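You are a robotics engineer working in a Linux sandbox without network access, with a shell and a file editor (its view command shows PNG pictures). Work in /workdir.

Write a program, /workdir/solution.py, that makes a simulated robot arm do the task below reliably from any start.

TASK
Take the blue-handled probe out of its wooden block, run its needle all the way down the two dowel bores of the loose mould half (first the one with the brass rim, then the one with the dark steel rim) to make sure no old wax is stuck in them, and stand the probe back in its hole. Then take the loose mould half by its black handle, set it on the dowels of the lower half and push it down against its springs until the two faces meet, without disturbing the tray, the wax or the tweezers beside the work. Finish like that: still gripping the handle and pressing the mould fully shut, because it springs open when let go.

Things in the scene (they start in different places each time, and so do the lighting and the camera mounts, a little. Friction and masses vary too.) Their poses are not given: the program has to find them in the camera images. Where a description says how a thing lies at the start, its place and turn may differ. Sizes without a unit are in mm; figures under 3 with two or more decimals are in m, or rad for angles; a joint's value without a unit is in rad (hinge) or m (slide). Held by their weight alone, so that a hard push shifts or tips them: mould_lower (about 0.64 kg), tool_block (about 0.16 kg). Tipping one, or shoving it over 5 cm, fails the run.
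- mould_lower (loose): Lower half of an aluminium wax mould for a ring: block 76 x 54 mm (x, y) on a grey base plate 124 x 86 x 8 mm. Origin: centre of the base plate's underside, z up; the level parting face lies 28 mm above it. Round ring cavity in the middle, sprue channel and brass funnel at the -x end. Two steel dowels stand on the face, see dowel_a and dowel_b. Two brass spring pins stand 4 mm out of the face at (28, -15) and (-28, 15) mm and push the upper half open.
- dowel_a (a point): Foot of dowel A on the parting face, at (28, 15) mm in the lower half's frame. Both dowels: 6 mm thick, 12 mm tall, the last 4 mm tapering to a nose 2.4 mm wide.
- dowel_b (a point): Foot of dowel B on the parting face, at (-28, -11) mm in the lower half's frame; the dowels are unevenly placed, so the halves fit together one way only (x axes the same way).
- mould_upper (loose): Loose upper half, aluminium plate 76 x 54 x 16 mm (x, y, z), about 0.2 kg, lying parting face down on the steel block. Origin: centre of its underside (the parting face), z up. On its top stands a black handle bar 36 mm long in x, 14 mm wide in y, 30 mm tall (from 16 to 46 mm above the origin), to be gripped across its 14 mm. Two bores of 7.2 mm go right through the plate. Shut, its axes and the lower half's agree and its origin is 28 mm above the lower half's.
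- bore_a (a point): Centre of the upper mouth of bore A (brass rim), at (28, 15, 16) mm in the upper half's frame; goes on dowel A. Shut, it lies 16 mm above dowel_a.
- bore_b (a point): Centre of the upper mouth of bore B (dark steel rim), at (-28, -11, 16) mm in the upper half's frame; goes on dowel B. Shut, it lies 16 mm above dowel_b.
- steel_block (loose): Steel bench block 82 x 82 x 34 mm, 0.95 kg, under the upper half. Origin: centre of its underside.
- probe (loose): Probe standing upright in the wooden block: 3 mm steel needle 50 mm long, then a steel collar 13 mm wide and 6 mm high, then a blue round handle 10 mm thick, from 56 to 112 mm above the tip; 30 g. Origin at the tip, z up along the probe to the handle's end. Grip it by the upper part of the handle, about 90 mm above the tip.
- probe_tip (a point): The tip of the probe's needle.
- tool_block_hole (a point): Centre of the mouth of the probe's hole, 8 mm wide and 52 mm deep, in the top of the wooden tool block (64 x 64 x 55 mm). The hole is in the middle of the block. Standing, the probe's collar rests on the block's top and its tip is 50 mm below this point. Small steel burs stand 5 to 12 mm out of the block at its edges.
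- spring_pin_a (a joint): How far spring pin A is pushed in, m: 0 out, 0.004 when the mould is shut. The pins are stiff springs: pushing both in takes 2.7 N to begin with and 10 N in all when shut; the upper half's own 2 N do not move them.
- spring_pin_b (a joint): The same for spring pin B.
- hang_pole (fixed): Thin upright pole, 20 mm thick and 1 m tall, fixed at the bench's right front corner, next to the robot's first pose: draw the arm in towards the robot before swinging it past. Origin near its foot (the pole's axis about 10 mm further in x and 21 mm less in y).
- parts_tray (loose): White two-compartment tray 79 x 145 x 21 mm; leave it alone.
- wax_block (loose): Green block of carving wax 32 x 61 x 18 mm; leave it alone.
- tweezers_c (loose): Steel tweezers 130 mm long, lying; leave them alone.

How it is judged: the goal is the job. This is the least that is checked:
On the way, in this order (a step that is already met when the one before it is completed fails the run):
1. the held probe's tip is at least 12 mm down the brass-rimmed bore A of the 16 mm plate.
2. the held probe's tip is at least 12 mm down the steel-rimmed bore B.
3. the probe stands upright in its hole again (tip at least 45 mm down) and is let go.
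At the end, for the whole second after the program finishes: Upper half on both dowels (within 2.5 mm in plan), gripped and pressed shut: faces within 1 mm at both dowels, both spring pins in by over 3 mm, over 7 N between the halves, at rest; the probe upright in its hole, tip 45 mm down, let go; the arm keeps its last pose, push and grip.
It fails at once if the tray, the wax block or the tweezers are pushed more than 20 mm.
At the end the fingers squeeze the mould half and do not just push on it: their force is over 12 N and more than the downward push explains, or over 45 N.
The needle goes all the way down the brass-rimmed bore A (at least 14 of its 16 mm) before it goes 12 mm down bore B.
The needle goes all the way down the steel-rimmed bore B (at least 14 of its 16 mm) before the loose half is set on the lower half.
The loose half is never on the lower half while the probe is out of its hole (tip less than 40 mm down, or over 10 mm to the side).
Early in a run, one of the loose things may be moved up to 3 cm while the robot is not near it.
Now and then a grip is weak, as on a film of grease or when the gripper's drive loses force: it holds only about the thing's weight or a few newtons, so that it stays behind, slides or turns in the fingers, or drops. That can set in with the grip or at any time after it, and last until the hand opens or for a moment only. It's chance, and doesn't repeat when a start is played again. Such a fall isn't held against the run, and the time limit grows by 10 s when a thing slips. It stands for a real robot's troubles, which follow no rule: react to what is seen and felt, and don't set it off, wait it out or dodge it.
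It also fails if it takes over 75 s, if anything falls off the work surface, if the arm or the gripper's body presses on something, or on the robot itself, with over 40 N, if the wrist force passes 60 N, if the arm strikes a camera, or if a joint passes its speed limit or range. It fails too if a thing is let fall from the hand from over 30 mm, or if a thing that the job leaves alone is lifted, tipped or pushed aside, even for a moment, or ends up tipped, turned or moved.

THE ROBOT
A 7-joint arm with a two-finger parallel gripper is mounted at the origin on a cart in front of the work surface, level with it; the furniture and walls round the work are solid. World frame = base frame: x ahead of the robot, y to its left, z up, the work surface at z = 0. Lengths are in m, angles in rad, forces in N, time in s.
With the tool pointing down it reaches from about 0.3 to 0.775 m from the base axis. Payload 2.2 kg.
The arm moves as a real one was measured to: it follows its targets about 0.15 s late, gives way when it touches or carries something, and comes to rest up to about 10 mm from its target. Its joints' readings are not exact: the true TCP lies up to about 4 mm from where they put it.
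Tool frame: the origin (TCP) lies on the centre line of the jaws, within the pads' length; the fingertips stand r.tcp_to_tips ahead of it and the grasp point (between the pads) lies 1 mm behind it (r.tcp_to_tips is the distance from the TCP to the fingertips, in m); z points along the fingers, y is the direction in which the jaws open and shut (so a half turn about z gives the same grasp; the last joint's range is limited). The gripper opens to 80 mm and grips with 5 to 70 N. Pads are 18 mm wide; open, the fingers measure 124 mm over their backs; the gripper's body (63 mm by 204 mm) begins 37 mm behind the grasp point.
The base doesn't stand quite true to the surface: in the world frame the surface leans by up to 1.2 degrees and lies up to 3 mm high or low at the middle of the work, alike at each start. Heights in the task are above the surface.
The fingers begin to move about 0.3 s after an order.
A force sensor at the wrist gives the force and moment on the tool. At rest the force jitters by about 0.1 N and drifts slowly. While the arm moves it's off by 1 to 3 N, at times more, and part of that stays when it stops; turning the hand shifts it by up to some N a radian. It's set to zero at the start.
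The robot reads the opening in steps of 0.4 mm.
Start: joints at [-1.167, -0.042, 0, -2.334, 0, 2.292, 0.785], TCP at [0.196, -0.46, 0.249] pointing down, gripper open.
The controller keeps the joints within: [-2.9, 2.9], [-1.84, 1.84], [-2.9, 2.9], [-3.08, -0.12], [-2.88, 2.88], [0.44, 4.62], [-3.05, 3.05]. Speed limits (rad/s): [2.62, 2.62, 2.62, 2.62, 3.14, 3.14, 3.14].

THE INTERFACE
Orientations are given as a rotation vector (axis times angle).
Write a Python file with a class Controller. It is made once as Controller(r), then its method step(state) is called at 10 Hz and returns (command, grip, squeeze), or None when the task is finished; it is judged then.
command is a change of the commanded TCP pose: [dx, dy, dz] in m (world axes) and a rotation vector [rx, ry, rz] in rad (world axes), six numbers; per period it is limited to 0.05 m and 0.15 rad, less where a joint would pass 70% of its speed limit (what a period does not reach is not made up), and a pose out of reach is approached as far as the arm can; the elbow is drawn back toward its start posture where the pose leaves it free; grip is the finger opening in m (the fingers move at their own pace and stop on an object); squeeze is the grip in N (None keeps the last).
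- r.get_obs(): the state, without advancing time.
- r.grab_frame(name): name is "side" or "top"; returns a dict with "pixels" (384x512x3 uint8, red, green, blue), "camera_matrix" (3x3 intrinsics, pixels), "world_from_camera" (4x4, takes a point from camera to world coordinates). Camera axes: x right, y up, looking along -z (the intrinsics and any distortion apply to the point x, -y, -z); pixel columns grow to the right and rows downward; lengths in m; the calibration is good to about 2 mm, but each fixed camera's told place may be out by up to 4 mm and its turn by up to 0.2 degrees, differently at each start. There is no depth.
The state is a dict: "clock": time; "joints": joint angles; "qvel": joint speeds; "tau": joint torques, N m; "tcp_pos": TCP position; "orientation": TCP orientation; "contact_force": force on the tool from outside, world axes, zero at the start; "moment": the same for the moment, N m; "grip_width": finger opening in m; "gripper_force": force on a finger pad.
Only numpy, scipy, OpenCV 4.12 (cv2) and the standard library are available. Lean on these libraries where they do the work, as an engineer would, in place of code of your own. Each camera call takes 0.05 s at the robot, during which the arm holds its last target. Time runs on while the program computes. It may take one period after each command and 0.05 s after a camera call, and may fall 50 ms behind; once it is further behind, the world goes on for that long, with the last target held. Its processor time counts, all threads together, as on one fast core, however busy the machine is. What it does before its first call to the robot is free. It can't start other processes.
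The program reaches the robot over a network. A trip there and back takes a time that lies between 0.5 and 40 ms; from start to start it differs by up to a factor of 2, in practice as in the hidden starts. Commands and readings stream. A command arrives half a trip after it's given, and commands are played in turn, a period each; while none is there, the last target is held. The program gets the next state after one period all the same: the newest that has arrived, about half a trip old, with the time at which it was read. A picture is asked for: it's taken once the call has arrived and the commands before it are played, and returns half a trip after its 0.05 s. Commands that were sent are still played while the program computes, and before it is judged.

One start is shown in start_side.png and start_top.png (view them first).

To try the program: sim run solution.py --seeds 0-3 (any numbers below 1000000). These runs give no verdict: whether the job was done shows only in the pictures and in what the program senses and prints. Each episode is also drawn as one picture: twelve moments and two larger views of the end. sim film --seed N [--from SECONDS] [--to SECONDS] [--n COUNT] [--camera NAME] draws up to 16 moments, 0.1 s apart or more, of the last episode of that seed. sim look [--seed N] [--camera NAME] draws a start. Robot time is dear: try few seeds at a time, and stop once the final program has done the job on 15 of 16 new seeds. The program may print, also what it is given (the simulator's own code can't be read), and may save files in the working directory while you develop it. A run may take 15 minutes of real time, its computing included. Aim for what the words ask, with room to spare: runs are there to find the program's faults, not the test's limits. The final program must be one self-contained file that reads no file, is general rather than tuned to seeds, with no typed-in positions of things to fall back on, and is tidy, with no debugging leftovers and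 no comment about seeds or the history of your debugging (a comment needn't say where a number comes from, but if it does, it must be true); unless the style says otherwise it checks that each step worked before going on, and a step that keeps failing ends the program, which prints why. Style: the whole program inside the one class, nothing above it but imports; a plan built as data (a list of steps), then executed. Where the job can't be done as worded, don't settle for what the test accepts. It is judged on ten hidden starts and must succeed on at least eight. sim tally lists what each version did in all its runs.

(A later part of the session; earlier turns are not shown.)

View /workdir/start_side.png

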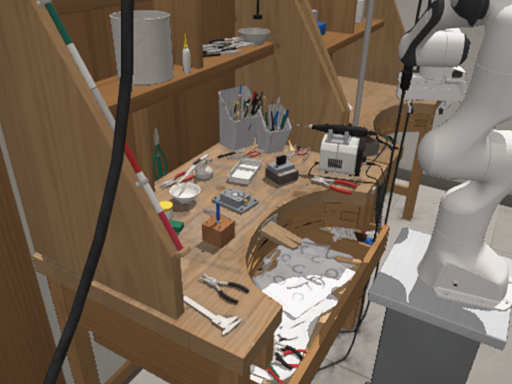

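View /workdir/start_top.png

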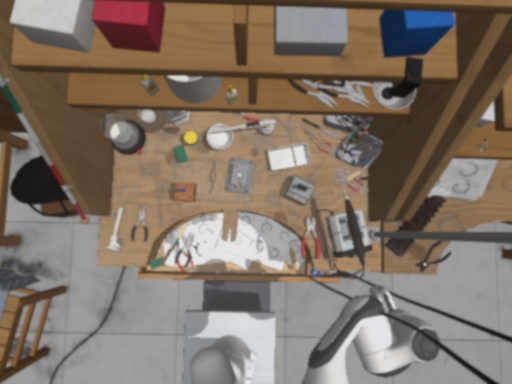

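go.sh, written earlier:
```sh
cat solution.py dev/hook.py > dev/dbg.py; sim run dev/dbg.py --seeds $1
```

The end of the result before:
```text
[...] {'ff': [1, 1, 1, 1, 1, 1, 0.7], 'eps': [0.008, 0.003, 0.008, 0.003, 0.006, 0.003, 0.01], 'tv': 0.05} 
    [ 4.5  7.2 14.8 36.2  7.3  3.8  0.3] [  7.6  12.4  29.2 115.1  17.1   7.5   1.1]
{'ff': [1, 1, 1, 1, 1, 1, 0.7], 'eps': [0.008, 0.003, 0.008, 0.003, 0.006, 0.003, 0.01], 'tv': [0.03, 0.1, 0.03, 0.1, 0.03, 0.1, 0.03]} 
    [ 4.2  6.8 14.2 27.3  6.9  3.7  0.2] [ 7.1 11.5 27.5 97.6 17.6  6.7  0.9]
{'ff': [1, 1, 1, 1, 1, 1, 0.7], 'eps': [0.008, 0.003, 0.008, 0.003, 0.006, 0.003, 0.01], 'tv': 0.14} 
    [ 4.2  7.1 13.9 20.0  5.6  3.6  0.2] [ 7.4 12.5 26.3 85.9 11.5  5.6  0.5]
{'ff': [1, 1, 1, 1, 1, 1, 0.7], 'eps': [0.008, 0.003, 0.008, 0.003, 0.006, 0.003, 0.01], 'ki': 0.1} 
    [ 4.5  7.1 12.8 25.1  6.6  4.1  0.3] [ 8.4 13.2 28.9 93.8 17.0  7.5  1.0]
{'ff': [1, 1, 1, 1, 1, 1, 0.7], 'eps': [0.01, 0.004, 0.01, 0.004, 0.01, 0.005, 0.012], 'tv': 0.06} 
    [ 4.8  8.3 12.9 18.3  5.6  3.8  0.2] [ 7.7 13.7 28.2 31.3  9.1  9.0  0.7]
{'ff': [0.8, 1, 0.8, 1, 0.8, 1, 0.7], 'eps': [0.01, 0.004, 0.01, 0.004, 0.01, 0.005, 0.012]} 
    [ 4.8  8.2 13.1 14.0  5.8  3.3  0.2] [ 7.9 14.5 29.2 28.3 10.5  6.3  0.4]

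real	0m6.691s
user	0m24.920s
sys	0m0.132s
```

```bash
cd /workdir && cat dev/blue.py | head -30; cat dev/vw.py
```

```text
from vw import *
for n in sys.argv[1:]:
    log,ev=pickle.load(open(f'data/run{n}.pkl','rb'))
    for i,e in enumerate(ev[:9]):
        if e['held']!='probe':continue
        c=load(e);uv=c.project("side", c.apply(c.held_pose(), [[[0, 0, z] for z in (0.04, 0.045, 0.06, 0.064)]]))
        b=cv2.remap(c.blueness("side"), np.float32(uv), None, cv2.INTER_LINEAR)[0]
        out=[]
        for dz,pt in((0,0),(.012,0),(-.015,0),(0,.25),(.005,-.1)):
            c=load(e);h=c.value('held').copy();c.x[c.at['held'][2]]+=dz;c.x[c.at['held'][4]]+=pt;c.say=lambda t:0
            s=c.see_probe();d=c.value('held')-h;out.append(f'{int(s)} z{d[2]*1e3:5.1f} tip{(d[0]-d[4]*.09)*1e3:5.1f}')
        print(n,i,b,' | '.join(out))
from off import *
def load(e):
    c=Controller(R(None))
    for k,v in e.items():
        if k!='state':setattr(c,k,v.copy() if hasattr(v,'copy') else v)
    c.sense(e['state']);return c
if __name__=='__main__':
  t=[]
  for a in sys.argv[1:]:
    n,*idx=a.split(':');log,ev=pickle.load(open(f'data/run{n}.pkl','rb'))
    for i in (map(int,idx) if idx else [i for i,e in enumerate(ev) if e['held']]):
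        c=load(ev[i]);u=c.project('side',c.held_pose()[:3,3]+[0,0,.04 if c.held=='probe' else .01]).astype(int);s=np.s_[u[1]-28:u[1]+28,u[0]-25:u[0]+25]
        im=cv2.resize(c.frames['side']['pixels'][s],None,fx=6,fy=6,interpolation=cv2.INTER_CUBIC)
        m=cv2.resize(c.arm_mask('side')[s],None,fx=6,fy=6,interpolation=0);cv2.drawContours(im,cv2.findContours(m,0,1)[0],-1,(255,255,0),1)
        if c.held:
            P=c.apply(c.held_pose(),[[0,0,0],[0,0,.056]] if c.held=='probe' else [[i*.038,j*.027,z] for i in(-1,1) for j in(-1,1) for z in(0,.016)])
            for p in (c.project('side',P)-[u[0]-25,u[1]-28]+.5)*6:cv2.circle(im,tuple(p.astype(int)),2,(255,0,0),-1)
        cv2.putText(im,f'{n}:{i}',(2,14),0,.5,(255,255,255));t.append(im)
  t+=[t[0]*0]*(-len(t)%6);cv2.imwrite('pics/vw.png',np.vstack([np.hstack(t[i:i+6]) for i in range(0,len(t),6)])[...,::-1])
```

```bash
cd /workdir && cat > dev/sc.py <<'E'
from vw import *
np.set_printoptions(precision=2,suppress=True,linewidth=200)
for n in sys.argv[1:]:
    log,ev=pickle.load(open(f'data/run{n}.pkl','rb'))
    idx=[i for i,e in enumerate(ev) if not e['held']]
    for i in idx[1:3]:
        c=load(ev[i]);c.x=log[-1]['x'].copy();s=''
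        for name in('lower',):
          for cam in('top','side'):
            marks = lambda x: c.project(cam, c.apply(c.part(name, x), c.MARKS[name]), x)
            u, v = np.rint(marks(c.x).mean(axis=0)).astype(int)
            *p,h=c.value(name);q,sc=c.fit_part(name,cam,h,np.r_[p],7)
            s+=f' {cam} m{c.arm_mask(cam)[v - 12:v + 13, u - 12:u + 13].mean():.2f} {sc:.2f} {(q-p)*1e3}'
        print(n,i,s)
E
python3 dev/sc.py 2766072 2765664 2758659 2758685 2758658 2758613 2736637 2736687 1 0
```

```text
2766072 1  top m0.00 0.73 [-0.08 -0.01  0.12] side m0.20 0.75 [-1.67  2.5   5.95]
2766072 7  top m0.00 0.74 [-0.13  0.05 -0.35] side m0.20 0.75 [-1.66  2.5   6.2 ]
2765664 1  top m0.00 0.48 [-0.    0.03  0.16] side m0.09 0.33 [ -0.81   2.24 -17.38]
2765664 7  top m0.00 0.48 [ 0.    0.   -0.68] side m0.09 0.33 [ -0.76   2.17 -17.5 ]
2758659 1  top m0.00 0.75 [-0.04 -0.08  2.67] side m0.00 0.65 [-0.09  0.34 -4.57]
2758659 7  top m0.00 0.76 [-0.07 -0.03  3.17] side m0.00 0.66 [-0.1   0.34 -4.6 ]
2758685 1  top m0.00 0.70 [-0.01 -0.19 -1.11] side m0.07 0.65 [-0.21  0.57  2.7 ]
2758685 7  top m0.00 0.70 [-0.02 -0.18 -1.66] side m0.08 0.65 [-0.24  0.57  2.63]
2758658 1  top m0.00 0.76 [ 0.07 -0.03 -0.04] side m0.00 0.36 [-0.66 -0.47 -4.86]
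2758658 7  top m0.00 0.77 [ 0.06 -0.02  0.03] side m0.00 0.36 [-0.65 -0.47 -4.47]
2758613 1  top m0.00 0.78 [-0.21 -0.29  1.13] side m0.00 0.66 [-0.07  0.34 -5.19]
2758613 7  top m0.00 0.78 [-0.23 -0.32 -0.04] side m0.00 0.66 [-0.11  0.36 -5.96]
2736637 1  top m0.00 0.73 [ 0.   -0.04 -0.02] side m0.90 0.70 [-1.5   0.95 -5.87]
2736637 8  top m0.00 0.73 [-0.   -0.06 -0.47] side m0.91 0.71 [-1.38  0.85 -3.71]
2736687 1  top m0.00 0.75 [0.03 0.03 1.67] side m0.00 0.70 [-0.02  0.01  1.4 ]
2736687 8  top m0.00 0.76 [-0.02 -0.05  1.47] side m0.00 0.70 [-0.01  0.01  1.31]
1 1  top m0.00 0.76 [0.23 0.03 0.25] side m0.00 0.68 [-0.31  0.22  0.9 ]
1 8  top m0.00 0.76 [ 0.25  0.02 -0.28] side m0.00 0.68 [-0.34  0.23  0.24]
0 1  top m0.00 0.71 [-0.13  0.09 -0.28] side m0.73 0.64 [ -2.35   1.56 -17.79]
0 9  top m0.00 0.70 [-0.14  0.07 -0.12] side m0.76 0.65 [ -2.33   1.61 -19.51]
```

```bash
cd /workdir && cat > dev/ov.py <<'E'
from vw import *
t=[]
for a in sys.argv[1:]:
    n,i,name=a.split(':');log,ev=pickle.load(open(f'data/run{n}.pkl','rb'));c=load(ev[int(i)]);c.x=ev[int(i)+1]['x'] if int(i)+1<len(ev) else [l for l in log if l['st']['clock']>c.state['clock']][2]['x']
    row=[]
    for cam in('top','side'):
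        u=c.project(cam,c.part(name)[:3,3]+[0,0,.02]).astype(int);R_=40;K=8
        im=cv2.resize(c.frames[cam]['pixels'][u[1]-R_:u[1]+R_,u[0]-R_:u[0]+R_],None,fx=K,fy=K,interpolation=cv2.INTER_CUBIC)
        im=(255*(im/np.percentile(im,99)).clip(0,1)**.7).astype(np.uint8)
        pts,sp,_=c.models[name]
        for f in np.split((c.project(cam,c.apply(c.part(name),pts))-u+R_+.5)*K,sp):
            if len(f)==4:
                for p in f:cv2.circle(im,tuple(p.astype(int)),2,(255,0,0),-1)
            else:cv2.circle(im,tuple(f[-20:].mean(0).astype(int)),2,(0,255,0),-1)
        row.append(im)
    t.append(np.hstack(row))
cv2.imwrite('pics/ov.png',np.vstack(t)[...,::-1])
E
python3 dev/ov.py 2765664:7:lower 2765664:7:upper
```

View /workdir/pics/ov.png

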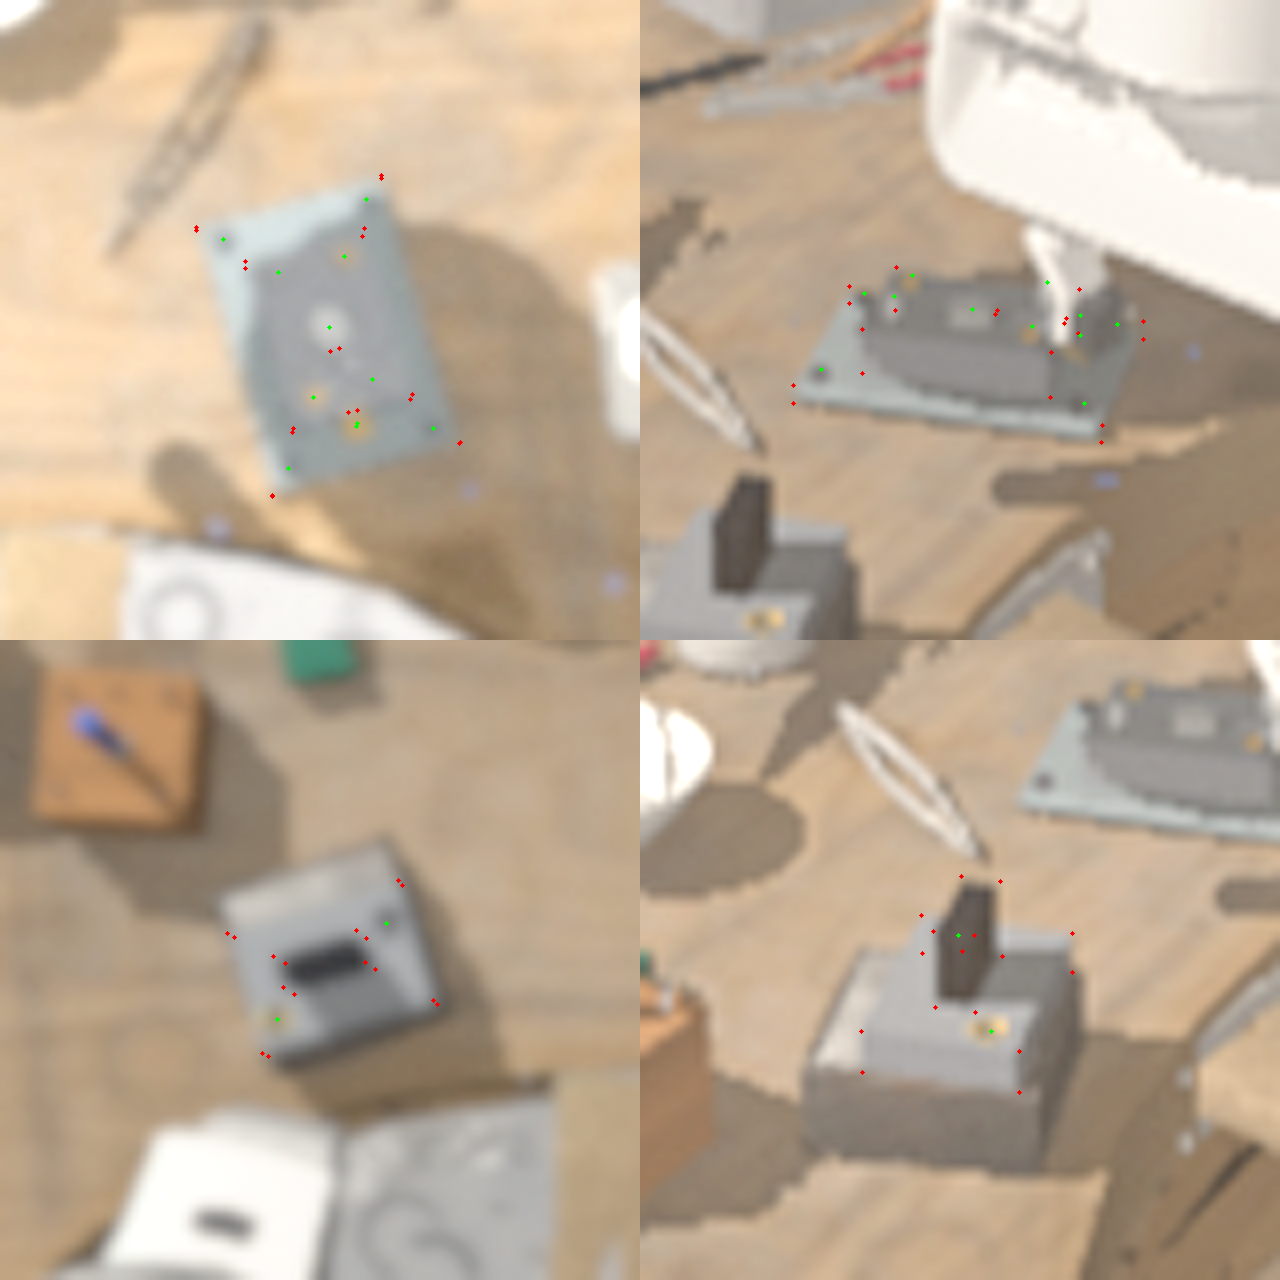

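```bash
cd /workdir && cp solution.py dev/v8.py && cat > dev/e9.py <<'E'
from ed import edit
edit([
('''    FRICTION = np.array([1.0, 1.75, 1.2, 0.8, 1.35, 1.7, 0.5])
    FRICTION_RAMP = np.array([0.006, 0.003, 0.006, 0.003, 0.003, 0.003, 0.003])
''','''    FRICTION = np.array([0.9, 1.75, 1.1, 0.8, 1.15, 1.7, 0.35])
    FRICTION_RAMP = np.array([0.01, 0.004, 0.01, 0.004, 0.01, 0.005, 0.012])
'''),
('- 0.1 * self.jacobian @ self.state["qvel"])','- 0.11 * self.jacobian @ self.state["qvel"])'),
('self.frames, self.backdrop, self.seen, self.beside = {}, None, {}, {}',
 'self.frames, self.backdrop, self.seen, self.beside, self.good_score = {}, None, {}, {}, {}'),
('self.half_stand, self.regripped = None, False','self.half_stand, self.regripped, self.weak = None, False, False'),
(('''        yield from self.move(grasp, speed=0.1)
        yield from self.settle()
        yield from self.grip("probe")''','    def clear_bore'),
'''        for _ in range(3):
            yield from self.grip("probe", grasp)
            self.loosen("block", [0.0007, 0.0007, 0.01, 0])
            self.fuse_seat(self.hole, (0.0013, 0.0013, 0.0003), 0.012)
            self.loosen("held", [0, 0, 0.001, 0, 0, 0])
            if (yield from self.lift(self.hole(), self.NEEDLE + 0.045, 0.1, self.NEEDLE - 0.015)):
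                self.probe_in_block = False
                return
        raise self.Failed("the grip stays weak")

'''),
('self.back_off(bottom, self.PLATE, missed)','self.back_off(bottom, self.PLATE, 0.0005, missed)'),
('self.back_off(self.hole, self.NEEDLE, missed)','self.back_off(self.hole, self.NEEDLE, 0.001, missed)'),
(('''        yield from self.move(grasp, speed=0.1)
        yield from self.settle()
        yield from self.grip("upper", flip)''','        yield from self.wait(2)\n        if self.load(4)'),
'''        self.regripped = False
        for _ in range(3):
            yield from self.grip("upper", grasp, flip)
            self.fuse_grasp_of_half()
            if (yield from self.lift(self.part("upper"), 0.016, 0.06, 0.03)):
                break
            self.loosen("upper", [0.0005, 0.0005, 0.005, 0])
        else:
            raise self.Failed("the grip stays weak")
'''),
(('''        missed = []
        while len(missed) < 5:
            yielded''','        yield from self.put_half_back()\n        raise self.Failed(f"it stopped'),
'''        self.snap("top")
        self.see_cap()
        missed = []
        while len(missed) < 5:
            yielded = yield from self.feel(self.shut(), self.DOWEL, 7.0, missed)
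            if yielded is not None and 0.0018 < yielded < 0.0055:
                return
            if self.height_above(self.shut()) > self.PIN:
                self.push = 11.0
                yield from self.bear(8)
            height = self.height_above(self.shut())
            if height < self.PIN + 0.001:
                return
            if abs(height - self.DOWEL) > 0.005:
                break
            yield from self.back_off(self.shut, self.DOWEL, 0.005, missed)
'''),
('''            if pressed >= 10:
                break
''','''            if pressed >= 10 or self.weak:
                break
'''),
('if height > 0 and self.regripped:','if height > 0 and self.regripped and not self.weak:'),
(('    def grip(self','    def open_fingers'),
'''    def grip(self, name, grasp, flip=0.0):
        """Closes the fingers at `grasp`; opens and closes them again if they do not squeeze."""
        yield from self.move(grasp, speed=0.1)
        yield from self.settle()
        self.rest = np.mean(self.forces[-3:], axis=0)
        for _ in range(2):
            self.opening = 0.0
            for period in range(16):
                yield
                firm = self.state["gripper_force"] > 0.8 * self.SQUEEZE
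                if period > 3 and (firm or self.state["grip_width"] < 0.003):
                    break
            if firm or self.state["grip_width"] < 0.003:
                break
            self.say("the fingers do not squeeze")
            yield from self.open_fingers()
        yield
        if not firm or abs(self.state["grip_width"] - self.GRIP_WIDTH[name]) > 0.004:
            yield from self.open_fingers()
            raise self.Failed("no proper grip", self.TAKE_STEP[name])
        self.held, self.weak = name, False
        self.reset("held", [0, 0, 0, 0, 0, flip], [0.008, 0.0002, 0.008, 0.003, 0.05, 0.004])

    def check_grip(self):
        """Notices a grip that is lost, or so weak that the thing may be sliding."""
        name = self.held
        if not name:
            return
        if self.state["grip_width"] < self.GRIP_WIDTH[name] - 0.004:
            self.held, self.push, self.opening, self.aim = None, 0.0, 0.08, self.hand()
            raise self.Failed("it has slipped out of the fingers", self.TAKE_STEP[name])
        was_weak, self.weak = self.weak, self.state["gripper_force"] < 0.7 * self.SQUEEZE
        if self.weak:
            self.loosen("held", [0.0001, 0, 0.003, 0, 0.003, 0])
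            if not was_weak:
                self.say("the grip has gone weak")

    def lift(self, seat, height, speed, undo_below):
        """Lifts the thing just gripped. If the grip goes weak on the way, sets it down and returns False."""
        for _ in self.move(self.raised(self.aim, height), speed=speed):
            if self.weak and self.height_above(seat) < undo_below:
                self.aim = self.raised(self.aim, self.hand()[2, 3] - self.aim[2, 3])
                yield from self.move(self.hand_for(seat), speed=0.06)
                yield from self.wait(2)
                yield from self.release()
                return False
            yield
        return True

'''),
('''    WEIGHT = {None''','''    TAKE_STEP = {"probe": "take the probe", "upper": "take the loose half"}
    WEIGHT = {None'''),
(('''        yield from self.move(self.shut() @ self.pose(z=self.PIN + self.GRIP''','        self.fuse_seat(lambda x: self.raised(self.shut(x), self.PIN)'),
'''        yield from self.grip("upper", self.shut() @ self.pose(z=self.PIN + self.GRIP_HEIGHT["upper"], yaw=flip), flip)
'''),
('def back_off(self, seat, mouth, missed):','def back_off(self, seat, mouth, sigma, missed):'),
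('(0.05, 0.05, 0.0005))','(0.05, 0.05, sigma))'),
('''        """Pushes down with self.push, at whatever height the hand is stopped."""
        for _ in range(periods):
            self.aim = self.raised(self.aim, self.hand()[2, 3] - self.aim[2, 3] - 0.0005)
''','''        """Pushes down with self.push, wherever the hand is stopped, and gives way sideways."""
        for _ in range(periods):
            sideways = (self.forces[-1] - self.rest)[:2]
            way = np.clip(0.0003 * (sideways - np.clip(sideways, -1, 1)), -0.0006, 0.0006)
            self.aim = self.pose(*way, self.hand()[2, 3] - self.aim[2, 3] - 0.0005) @ self.aim
'''),
('''        p, _, height = max(tries, key=lambda t: t[1])
''','''        p, score, height = max(tries, key=lambda t: t[1])
        self.good_score[name] = np.clip(0.8 * score, 0.3, 0.45)
'''),
('for camera, good in (("top", 0.45), ("side", 0.45)):','for camera, good in (("top", self.good_score[name]), ("side", 0.45)):'),
])
E
cd dev && python3 e9.py && cd .. && sed -i "s/'probe_in_block','aim')/'probe_in_block','aim','good_score')/" dev/hook.py && bash dev/go.sh 7 | grep -v "low fit" ; bash dev/go.sh 11 | grep -v "low fit\|: done"
```

```text
seed 7: ran (46.7 s, 1.47 s of it while the program computed)
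  peaks (forces smoothed over 0.04 s; joint_speed as a share of its limit): {'wrist_N': 24.82, 'joint_speed': 0.43}
  printed:
    log 2797153
      0.3 s  find the parts: done
      3.9 s  swing to the bench: done
      4.8 s  the lower has moved
           8.9 #1 fuse_seat  [-0.05 -0.5  -0.68  0.76  0.4 ] -> [ 0.02 -0.02 -0.    0.47 -0.16]
     10.2 s  take the probe: done
           yielded 0.3 h -1.8
           17.2 #3 fuse_seat  [ 0.39 -0.25 -1.91 -0.28 -2.18] -> [-0.04  0.41 -0.2  -1.32 -0.12]
     18.4 s  clear bore A: done
           yielded 0.1 h -0.1
           22.5 #5 fuse_seat  [ 0.53 -0.19 -0.12 -0.76 -1.98] -> [ 0.37 -0.09 -0.04 -0.06 -1.94]
     23.7 s  clear bore B: done
           yielded 0.1 h 0.6
     31.4 s  stand the probe back: done
     39.1 s  take the loose half: done
           yielded 3.3 h 0.1
     44.0 s  set it on the dowels: done
     45.4 s  pressing with 25 N, squeezing with 65 N
     45.4 s  press the mould shut: done
    F [-0.63 -0.86 25.11] cop [0.73 2.69] h -0.8 surface [-0.76  9.53 -3.95] joints [ 2.11 -0.34  1.57 -1.01 -0.46  0.33 -0.  ] held [  -0.28    0.      0.73    0.      1.29 3141.59]
seed 7 drawn, picture: /workdir/pics/film_33_7.png
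1 run
seed 11: ran (44.91 s, 1.76 s of it while the program computed)
  peaks (forces smoothed over 0.04 s; joint_speed as a share of its limit): {'wrist_N': 28.95, 'joint_speed': 0.44}
  printed:
    log 2804220
      4.7 s  the lower has moved
           9.1 #1 fuse_seat  [-0.09 -0.59 -0.45  0.42  0.84] -> [ 0.01 -0.02 -0.    0.12 -0.08]
           12.4 #2 see_probe ('side', 'probe', 0.58) [ 0.32  1.25 -0.01  1.31] -> [ 0.15  0.34 -0.02  0.29]
           yielded 0.1 h -0.3
           15.5 #3 fuse_seat  [ 0.58  0.11 -0.04  0.5  -1.91] -> [ 0.41  0.11  0.    0.97 -1.37]
           yielded 0.1 h -0.0
           21.3 #5 fuse_seat  [ 0.39  0.17 -0.03 -0.8   4.22] -> [ 0.28  0.12 -0.01 -0.69  4.7 ]
           yielded -0.1 h 0.6
           yielded 3.7 h 0.5
     43.6 s  pressing with 25 N, squeezing with 65 N
    F [-1.08 -0.15 25.16] cop [ 1.94 -2.88] h -0.5 surface [ 0.29 10.17 -6.55] joints [ 0.42  0.09  0.13  0.1  -0.24  0.92  0.  ] held [-0.41 -0.    0.28  0.   -3.28  0.  ]
seed 11 drawn, picture: /workdir/pics/film_34_11.png
1 run
```

```bash
cd /workdir && cat > dev/f1.py <<'E'

_B2=Controller
class Controller(_B2):
    """fault injection: low squeeze at both lifts and in the press, 3 mm error at bore A and the dowels"""
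    done=set();low=False;n=0
    def once(s,k):
        if k in s.done:return False
        s.done.add(k);return True
    def step(s,st):
        o=super().step(st)
        if o is None:return o
        s.n=s.n+1 if s.held else 0
        if not s.held:s.low=False
        if s.n==3 and s.once(s.held):s.low=True
        if s.push>15 and s.once('press'):s.low=True
        return o[0],o[1],5. if s.low else o[2]
    def feel(s,seat,mouth,force,missed=()):
        if mouth==s.DOWEL and s.once('dowel'):
            s.x[s.at['lower'][:2]]+=[.002,.003];seat=s.shut()
            yield from s.carry(seat,.034)
        return (yield from super().feel(seat,mouth,force,missed))
E
cat solution.py dev/hook.py dev/f1.py > dev/fault.py; sim run dev/fault.py --seeds 13 | grep -v "low fit"
```

```text
seed 13: ran (59.06 s, 1.82 s of it while the program computed)
  peaks (forces smoothed over 0.04 s; joint_speed as a share of its limit): {'wrist_N': 29.57, 'joint_speed': 0.44}
  printed:
    log 2811948
      0.3 s  find the parts: done
      4.0 s  swing to the bench: done
      4.9 s  the lower has moved
           9.6 #1 fuse_seat  [-0.31 -0.04 -0.57  0.6   1.13] -> [-0.07  0.02 -0.   -0.    0.05]
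      9.9 s  the grip has gone weak
           12.4 #1 fuse_seat  [-0.01 -0.27 -0.45  0.06  1.08] -> [ 0.02 -0.01 -0.   -0.14  0.05]
     13.7 s  take the probe: done
           yielded 0.0 h -1.1
           20.0 #3 fuse_seat  [ 0.13 -0.12 -1.53  0.47 -3.65] -> [-0.15  0.28 -0.14  0.74 -1.66]
     21.2 s  clear bore A: done
           yielded 0.1 h -0.1
           26.1 #5 fuse_seat  [ 0.31  0.28 -0.17 -0.14 -4.02] -> [ 0.21  0.23 -0.07 -0.25 -3.44]
     27.2 s  clear bore B: done
           yielded -0.0 h 0.3
     34.4 s  stand the probe back: done
     41.9 s  the grip has gone weak
     45.0 s  the grip has gone weak
     48.6 s  take the loose half: done
           yielded 7.3 h 3.3
     53.2 s  set it on the dowels: done
     53.4 s  the grip has gone weak
           56.0 #8 fuse_seat  [ 0.69 -0.38 -0.46 -0.84  1.37] -> [-0.   -0.02 -0.    0.08  0.26]
     56.0 s  press the mould shut: 2.1 mm from shut, pressing with 2 N, squeezing with 5 N
     57.7 s  pressing with 26 N, squeezing with 65 N
     57.7 s  press the mould shut: done
    F [-1.05 -1.08 26.19] cop [12.61 15.38] h -0.9 surface [-0.8   9.32 -2.34] joints [ 1.1  -0.92  0.73 -0.41 -0.39  0.27  0.  ] held [   0.72   -0.      0.44   -0.3    -1.44 3141.59]
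seed 13 drawn, picture: /workdir/pics/film_35_13.png
1 run
```

```bash
cd /workdir && python3 dev/tr.py 2811948 41.5 45.3 50.5 58
```

View /workdir/pics/film_35_13.png

```text
41.5 [692.1 -60.7  63.4] e [-0.4  0.4  0.4] [-0.2  1.7 -0.3] F [0.2 0.3 0.1] [ 3 -3  0] 13.6 65 
41.6 [692.1 -60.7  63.4] e [-0.5  0.4  2.2] [-0.4  1.7 -1.1] F [-0.4 -0.3  1.3] [-10   3  -2] 13.6 65 
41.7 [692.1 -60.6  63.4] e [-0.5  0.4  5.8] [ 2.0  1.4 -4.6] F [-0.0 -0.3  1.7] [-6 -1 -2] 13.6 65 
41.8 [692.2 -60.4  63.6] e [-0.6  0.2 10.9] [ 2.4  1.7 -5.5] F [-0.1  0.1 -1.8] [1 1 0] 13.6 65 
41.9 [692.5 -60.2  65.0] e [-0.8 -0.0 -1.6] [ 2.3  1.4 -2.7] F [ 0.4  0.1 -1.5] [1 0 0] 14.0 5 
42.0 [692.9 -60.3  68.8] e [-1.3  0.0 -5.4] [ 0.9  2.2 -0.5] F [-0.0  0.2 -2.1] [1 0 0] 14.0 5 
42.1 [693.7 -60.2  71.9] e [-2.1 -0.1 -8.5] [-0.0  4.6 -0.5] F [ 1.0  0.3 -0.4] [ -2 -21  -1] 14.0 5 
42.2 [691.9 -59.8  67.3] e [0.0 0.0 0.0] [0.0 0.0 0.0] F [ 0.9 -0.0 -2.0] [ 2 -1  0] 14.0 5 
42.3 [691.1 -59.9  63.7] e [0.8 0.1 3.6] [ 2.0  0.6 -2.2] F [ 0.8 -0.1 -0.7] [  0 -18  -1] 13.6 65 
42.4 [691.2 -59.7  63.7] e [ 0.8 -0.1  3.7] [ 2.5  1.0 -3.4] F [ 0.1 -0.0 -0.9] [-4 -1  0] 13.6 65 
42.5 [691.2 -59.6  64.3] e [ 0.7 -0.2  3.1] [ 1.1  1.0 -3.0] F [ 0.0  0.3 -1.6] [2 0 0] 13.6 65 
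42.6 [691.4 -59.9  65.4] e [0.5 0.1 2.0] [-0.2  1.6 -1.9] F [-0.0 -0.1 -0.6] [0 0 0] 16.3 0 
42.7 [691.8 -60.0  66.9] e [0.1 0.2 0.5] [-0.8  2.5 -1.5] F [-0.1  0.2  0.1] [ 0  0 -1] 25.3 0 
42.8 [691.8 -59.6  67.1] e [-0.1 -0.6 -3.2] [-3.5  3.1 -3.2] F [-0.0  0.3 -0.1] [0 0 0] 35.2 0 
42.9 [691.7 -59.3  67.0] e [-0.0 -1.0 -3.2] [-2.9  2.5 -4.0] F [-0.0 -0.1 -0.1] [1 2 0] 45.0 0 
43.0 [691.6 -59.4  66.8] e [ 0.1 -0.9 -3.0] [-1.0  2.0 -3.9] F [0.4 0.0 0.4] [ 0 -1  0] 49.5 0 
43.1 [690.9 -59.7  65.0] e [ 0.8 -0.6 -1.2] [ 1.5 -1.0 -2.8] F [-0.1  0.4 -0.1] [ 1  0 -1] 49.9 0 
43.2 [690.2 -59.9  63.3] e [ 1.5 -0.4  0.5] [ 1.4 -3.4 -2.0] F [ 0.4  0.2 -0.0] [2 0 0] 49.9 0 
43.3 [690.1 -60.5  63.2] e [1.6 0.2 0.7] [ 0.5 -3.5 -0.9] F [ 0.1 -0.1 -0.1] [ 1 -3  0] 49.9 0 
43.4 [690.2 -60.8  63.2] e [1.5 0.5 0.6] [-0.3 -3.2 -0.0] F [ 0.1 -0.4 -0.2] [ 0 -1  0] 49.9 0 
43.5 [690.3 -60.6  63.3] e [1.3 0.4 0.5] [-0.8 -2.9 -0.1] F [ 0.0 -0.3  0.1] [ 0 -1  0] 49.9 0 
43.6 [690.4 -60.1  63.3] e [ 1.3 -0.2  0.5] [-1.0 -2.9 -1.1] F [ 0.2  0.3 -0.1] [ 2 -1  0] 49.9 0 
43.7 [690.4 -59.9  63.4] e [ 1.2 -0.4  0.5] [-0.7 -2.8 -2.0] F [ 0.0  0.4 -0.1] [1 0 0] 49.9 0 
43.8 [690.6 -59.9  63.5] e [ 1.1 -0.3  0.3] [-0.5 -2.5 -1.9] F [ 0.2 -0.2  0.0] [ 1 -1  0] 49.9 0 
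43.9 [690.7 -60.0  63.6] e [ 1.0 -0.3  0.2] [-0.5 -2.3 -0.9] F [0.1 0.1 0.1] [ 0 -1  0] 49.9 0 
44.0 [690.7 -60.1  63.6] e [ 1.0 -0.2  0.2] [-0.5 -2.3 -0.3] F [-0.0 -0.5 -0.4] [0 1 0] 49.9 0 
44.1 [690.7 -60.1  63.6] e [ 1.0 -0.1  0.2] [-0.2 -2.3 -0.7] F [ 0.2 -0.5  0.0] [ 0 -1  0] 49.9 0 
44.2 [690.8 -60.1  63.7] e [ 0.9 -0.2  0.2] [-0.0 -2.2 -1.3] F [ 0.3  0.0 -0.3] [0 0 0] 49.9 0 
44.3 [691.0 -60.1  63.9] e [ 0.7 -0.2 -0.0] [-0.1 -1.7 -1.3] F [-0.2 -0.0 -0.3] [1 0 0] 47.2 0 
44.4 [691.1 -60.2  64.0] e [ 0.6 -0.1 -0.1] [-0.3 -1.4 -0.6] F [-0.1 -0.3 -0.2] [0 0 0] 38.2 0 
44.5 [691.1 -60.2  64.0] e [ 0.6 -0.0 -0.1] [-0.5 -1.4 -0.4] F [-0.2 -0.2 -0.1] [0 0 0] 28.4 0 
44.6 [691.0 -60.2  64.0] e [ 0.6 -0.0 -0.1] [-0.1 -1.5 -1.0] F [-0.1 -0.4  0.2] [0 0 0] 18.5 0 
44.7 [691.1 -60.2  64.0] e [ 0.6 -0.1 -0.1] [ 0.2 -1.4 -1.4] F [-0.3 -0.2 -0.6] [-2  0  0] 13.6 65 
44.8 [691.1 -60.1  64.0] e [ 0.7 -0.1  1.6] [ 0.0 -1.4 -0.7] F [-0.0 -0.3 -0.5] [-1 -4  1] 13.6 65 
44.9 [691.1 -60.2  64.0] e [ 0.6 -0.1  5.2] [-0.3 -1.4 -0.2] F [ 0.1 -0.2 -0.4] [-1 -5  1] 13.6 65 
45.0 [691.5 -60.2  64.4] e [ 0.0 -0.3 -0.4] [-1.1  0.1 -0.3] F [-0.7  0.1 -1.9] [ 1  5 -1] 14.0 13 
45.1 [692.5 -60.3  66.3] e [-1.1 -0.2 -2.3] [-0.6  3.2 -0.7] F [ 0.2 -0.6 -1.9] [-1  3  0] 14.0 11 
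45.2 [693.3 -60.4  68.3] e [-2.0 -0.1 -4.3] [ 0.2  5.8 -1.5] F [ 0.7 -0.1  0.8] [  0 -10  -1] 14.0 11 
50.5 [572.9  46.6  90.9] e [-14.8   7.6   1.2] [  1.3  -8.2 218.1] F [ 1.0  1.3 -2.5] [ 0  0 -1] 13.6 65 
50.6 [566.0  51.8  91.2] e [-7.9  2.4  0.9] [  1.4  -6.7 122.9] F [-1.0  1.5 -2.8] [ 1  0 -1] 13.6 65 
50.7 [561.3  54.6  91.8] e [-3.2 -0.5  0.3] [ 1.2 -4.9 55.5] F [ 0.2  2.2 -0.8] [ 1  1 -1] 13.6 65 
50.8 [558.9  55.0  92.3] e [-0.9 -0.8 -0.3] [ 1.8 -3.3 27.2] F [ 0.7  1.2 -2.0] [-4  0  1] 13.6 65 
50.9 [558.6  53.6  92.5] e [ 1.1  3.5 -0.3] [ 2.8 -2.4 29.0] F [ 0.1  1.8 -2.1] [-2 -1 -1] 13.6 65 
51.1 [558.8  52.3  92.3] e [ 1.0  4.9 -0.2] [ 3.8 -2.3 30.4] F [ 0.6  1.5 -2.1] [-6 -4 -2] 13.6 65 
51.2 [558.8  52.3  92.2] e [ 1.0  4.8 -0.1] [ 3.9 -2.5 30.3] F [-0.6  1.5 -2.4] [-8  1 -1] 13.6 65 
51.3 [559.6  54.4  92.7] e [ 0.1  2.7 -0.5] [ 2.8 -1.4 29.0] F [ 0.7  1.5 -1.8] [-3 -7 -3] 13.6 65 
51.4 [559.6  56.3  92.4] e [ 0.1  0.8 -0.3] [ 2.4 -2.0 28.2] F [ 1.0  1.8 -2.0] [ 0 -2 -2] 13.6 65 
51.5 [559.4  56.7  91.9] e [ 0.4  0.4 -2.7] [ 2.9 -2.8 27.9] F [-0.3  0.3  0.0] [-1  1  0] 13.6 65 
51.6 [559.6  56.6  91.6] e [ 0.1  0.5 -5.3] [ 2.9 -2.0 27.5] F [-0.5 -0.1  0.1] [-1  1  0] 13.6 65 
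51.7 [559.7  56.3  91.2] e [-0.0  0.8 -7.8] [ 3.5 -1.5 25.1] F [-0.2  0.2  0.2] [-1  1  0] 13.6 65 
51.8 [559.5  56.0  89.8] e [ 0.3  1.2 -9.3] [ 5.7 -2.4 19.2] F [-0.6 -0.4  0.6] [-2  0  0] 13.6 65 
51.9 [559.1  56.3  86.8] e [ 0.6  0.9 -9.2] [ 6.9 -2.8 14.5] F [-0.2  0.1  0.2] [-1  0 -1] 13.6 65 
52.0 [558.8  56.6  83.2] e [ 1.0  0.5 -8.5] [ 5.6 -3.3 15.6] F [-0.3 -0.5  0.4] [0 0 0] 13.6 65 
52.1 [558.6  56.6  79.9] e [ 1.1  0.5 -7.0] [ 3.3 -3.4 18.8] F [-0.1 -0.5  0.4] [-1  0  0] 13.6 65 
52.2 [558.9  56.5  77.1] e [ 0.8  0.6 -6.0] [ 3.7 -2.7 16.0] F [-0.7 -0.4  1.1] [-3  1  0] 13.6 65 
52.3 [559.4  56.7  74.5] e [ 0.4  0.4 -5.2] [ 5.4 -2.0 10.5] F [-0.4  0.2 -0.1] [-2  0  1] 13.6 65 
52.4 [559.3  57.1  72.2] e [ 0.4  0.0 -4.7] [ 4.6 -2.2 11.8] F [-0.7 -0.2  0.4] [0 1 0] 13.6 65 
52.5 [559.1  57.1  70.2] e [ 0.7 -0.0 -4.5] [ 1.8 -3.0 16.3] F [-0.1 -0.5 -0.5] [-2  0  0] 13.6 65 
52.6 [559.1  56.8  68.7] e [ 0.7  0.3 -4.8] [ 1.3 -2.6 14.7] F [-0.9 -0.4  3.0] [ 2 17 -2] 13.6 65 T
52.7 [559.4  56.5  68.5] e [ 0.3  0.6 -6.4] [ 4.0 -1.0  8.9] F [-0.5 -0.6  2.7] [-12  16  -4] 13.6 65 T
52.8 [559.6  56.5  68.2] e [ 0.1  0.7 -7.9] [ 6.4 -0.4  6.3] F [-1.2 -1.1  4.0] [-20  26  -4] 13.6 65 T
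52.9 [559.7  56.4  67.8] e [-0.0  0.8 -9.3] [ 5.2 -1.0 11.3] F [-1.5 -0.7  5.5] [-17  39  -4] 13.6 65 T
53.0 [559.8  56.2  67.5] e [-0.2  0.9 -0.5] [ 3.1 -1.5 14.5] F [-1.4 -0.4  7.3] [-14  52  -5] 13.6 65 T
53.1 [559.6  55.2  65.3] e [ 0.0  1.7 -0.5] [ 4.4 -1.8  9.5] F [-0.3 -1.8  2.0] [-50  -1   5] 13.6 65 T
53.2 [558.3  54.7  61.4] e [ 1.4  2.2 -0.5] [ 5.7 -6.1  5.2] F [ 0.6 -0.6 -0.7] [-19 -25   2] 13.6 65 T
53.3 [558.1  55.2  61.2] e [ 1.7  1.4 -0.5] [ 2.3 -7.3  9.0] F [ 0.9 -1.7  1.7] [-38 -31   4] 13.6 65 T
53.4 [557.7  55.2  60.2] e [0.0 0.0 0.0] [0.0 0.0 0.0] F [ 1.8 -1.4  4.9] [-24 -54   2] 14.0 5 T
53.5 [557.7  55.2  56.7] e [0.0 0.1 3.5] [ 1.2  1.1 -3.2] F [-7.0 -0.4 29.7] [ 27 134  -2] 13.6 65 T
53.6 [558.3  55.3  57.6] e [-0.5 -0.1  2.6] [ 0.9  2.6 -1.0] F [-2.5 -0.1  8.5] [-4 45  4] 13.6 65 T
53.7 [558.7  55.2  61.0] e [-1.0  0.0 -0.7] [-0.3  1.7  7.7] F [-0.8 -0.5  3.9] [-9  8  3] 13.6 65 T
53.8 [558.4  55.2  61.9] e [-0.6 -0.0 -1.7] [ 1.2 -0.6  8.5] F [-0.3 -0.5  1.3] [-3 -1  0] 16.3 0 T
53.9 [558.2  55.8  61.7] e [-0.4 -0.6 -1.5] [ 2.5 -1.0  4.5] F [-0.2 -0.0  1.6] [-1 -2  0] 25.3 0 T
54.0 [557.6  55.9  60.7] e [2.1 1.0 2.0] [  5.4 -10.5  12.9] F [-0.0 -0.2  2.1] [0 0 0] 35.2 0 
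54.1 [557.5  55.5  60.2] e [2.3 1.5 2.4] [  3.7 -11.5  17.4] F [-0.3 -0.1  2.2] [-1  1  0] 45.0 0 
54.2 [558.4  55.5  60.5] e [1.4 1.5 2.1] [ 1.2 -7.6 16.1] F [-0.9  0.1  2.0] [-5  1 -1] 49.5 0 
54.3 [559.8  56.8  61.4] e [-0.0  0.1  1.2] [ 0.1 -0.5  3.4] F [-0.3  0.5  1.7] [-2 -1  0] 49.9 0 
54.4 [559.9  58.0  61.8] e [-0.2 -1.1  0.8] [ 1.0  0.8 -2.1] F [-0.5 -0.1  1.8] [0 2 0] 49.9 0 
54.5 [560.2  57.9  62.0] e [-0.5 -1.0  0.6] [1.6 1.2 0.5] F [-0.2  0.2  2.1] [-1  1  1] 49.9 0 
54.6 [560.3  56.9  62.0] e [-0.6 -0.0  0.6] [0.3 0.8 7.3] F [-0.4  0.0  2.0] [-3  1 -1] 49.9 0 
54.7 [560.4  56.4  62.0] e [-0.6  0.5  0.7] [-0.1  0.7  8.4] F [-0.4 -0.1  2.0] [-5  0  0] 49.9 0 
54.8 [560.3  56.9  62.0] e [-0.6  0.1  0.7] [0.3 0.7 2.1] F [-0.5 -0.4  1.3] [-3  1  0] 49.9 0 
54.9 [560.2  57.6  61.9] e [-0.5 -0.7  0.7] [ 1.4  0.8 -2.2] F [-0.6 -0.3  1.7] [ 0  2 -1] 49.9 0 
55.0 [560.2  57.6  61.8] e [-0.4 -0.7  0.8] [ 1.5  0.5 -0.1] F [-0.5 -0.1  2.2] [-1  1  0] 49.9 0 
55.1 [560.2  57.0  61.8] e [-0.5 -0.1  0.9] [0.0 0.2 5.6] F [ 0.3 -0.1 -0.2] [-2 -1  0] 49.9 0 
55.2 [560.3  56.5  61.8] e [-0.5  0.4  0.9] [-0.3  0.1  6.8] F [ 0.0 -0.1 -0.3] [-2 -1  0] 49.9 0 
55.3 [560.2  56.9  61.7] e [-0.5  0.1  0.9] [0.3 0.1 1.6] F [ 0.2 -0.5 -0.3] [-1  0  0] 49.9 0 
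55.4 [560.1  57.5  61.7] e [-0.4 -0.6  0.9] [ 1.4  0.2 -2.0] F [ 0.3  0.2 -0.6] [1 0 0] 49.9 0 
55.5 [560.1  57.5  61.7] e [-0.4 -0.6  0.9] [ 1.4  0.2 -0.5] F [ 0.1  0.1 -0.2] [ 1  0 -1] 47.2 0 
55.6 [560.2  56.9  61.8] e [-0.5  0.0  0.9] [0.2 0.0 4.4] F [ 0.0  0.2 -0.1] [-1 -1  0] 38.2 0 
55.7 [560.3  56.4  61.9] e [-0.6  0.5  0.7] [0.1 0.2 5.3] F [ 0.2 -0.1 -0.2] [-2  0  0] 28.4 0 
55.8 [560.3  56.8  61.9] e [-0.5  0.1  0.8] [0.6 0.3 1.1] F [-0.0 -1.1  0.9] [-34  -1  -2] 18.5 1 
55.9 [560.4  56.3  62.0] e [-0.7  0.6  0.6] [ 2.0  0.7 -0.5] F [-0.5  0.2  0.6] [ 0 13 -1] 13.6 63 
56.0 [560.5  56.7  62.2] e [-0.7  0.3 -0.5] [1.3 0.9 0.8] F [ 0.1 -0.6 -0.3] [-11   3   3] 13.6 63 T
56.1 [560.5  56.6  62.2] e [-0.7  0.4 -0.5] [-0.1  0.7  4.4] F [ 0.0 -0.4  0.5] [-8  5  2] 13.6 63 T
56.2 [560.3  56.6  62.0] e [-0.5  0.4 -0.5] [0.0 0.3 3.8] F [ 1.0 -0.8  1.4] [ -9 -15   1] 13.6 63 T
56.3 [559.5  56.6  60.9] e [ 0.9  0.4 -0.5] [ 1.2 -1.8 -0.3] F [ 2.9 -0.9  2.7] [-17 -58   4] 13.6 63 T
56.4 [559.0  56.4  59.8] e [ 2.0  0.6 -0.5] [ 2.3 -3.6 -1.8] F [3.8 0.1 5.5] [  0 -91   1] 13.6 63 T
56.5 [558.4  56.1  58.4] e [ 2.7  0.8 -0.5] [ 1.7 -6.1  0.9] F [ 1.1  0.4 14.6] [ 20 -51  -1] 13.6 64 T
56.6 [558.4  56.1  58.2] e [ 2.5  0.8 -0.5] [-0.1 -6.8  4.5] F [-2.1 -1.0 21.1] [ 0 11 10] 13.6 64 T
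56.7 [558.1  55.8  57.6] e [ 2.3  1.0 -0.5] [ 0.3 -8.7  3.7] F [-2.3 -1.5 25.1] [-3  5 -5] 13.6 65 T
56.8 [558.1  55.8  57.6] e [ 1.9  0.8 -0.5] [  1.4 -10.1   2.1] F [-2.5 -1.8 26.0] [ -8   4 -10] 13.6 65 T
56.9 [558.0  55.8  57.5] e [ 1.7  0.7 -0.5] [  2.5 -11.9   1.8] F [-2.1 -1.5 27.0] [  2 -13 -10] 13.6 65 T
57.0 [558.0  55.7  57.4] e [ 1.1  0.5 -0.5] [  2.8 -12.9   2.9] F [-2.9 -1.6 30.0] [ 9 10 -6] 13.6 65 T
57.1 [557.9  55.7  57.3] e [ 0.9  0.5 -0.5] [  2.4 -11.2   3.5] F [-1.6 -1.0 28.3] [  7 -13  -3] 13.6 65 T
57.2 [557.9  55.7  57.3] e [ 0.8  0.5 -0.5] [ 1.8 -8.4  2.9] F [-0.4 -1.2 26.0] [ 12 -29  -8] 13.6 65 T
57.3 [557.9  55.6  57.3] e [ 0.7  0.4 -0.5] [ 1.7 -5.3  2.5] F [-0.2 -1.2 25.8] [ 13 -26  -9] 13.6 65 T
57.4 [557.9  55.6  57.3] e [ 0.6  0.4 -0.5] [ 1.8 -4.4  3.2] F [-1.1 -1.1 26.8] [15 -7 -6] 13.6 65 T
57.5 [557.9  55.6  57.3] e [ 0.6  0.4 -0.5] [ 1.6 -4.7  3.4] F [-1.1 -0.8 26.5] [14 -9 -5] 13.6 65 T
57.6 [557.9  55.6  57.3] e [ 0.6  0.3 -0.5] [ 1.2 -5.0  2.8] F [-0.9 -1.1 25.7] [14 -8 -7] 13.6 65 T
57.7 [557.9  55.6  57.3] e [ 0.6  0.3 -0.5] [ 0.6 -5.0  2.7] F [-1.1 -1.3 25.7] [14 -7 -7] 13.6 65 T
```

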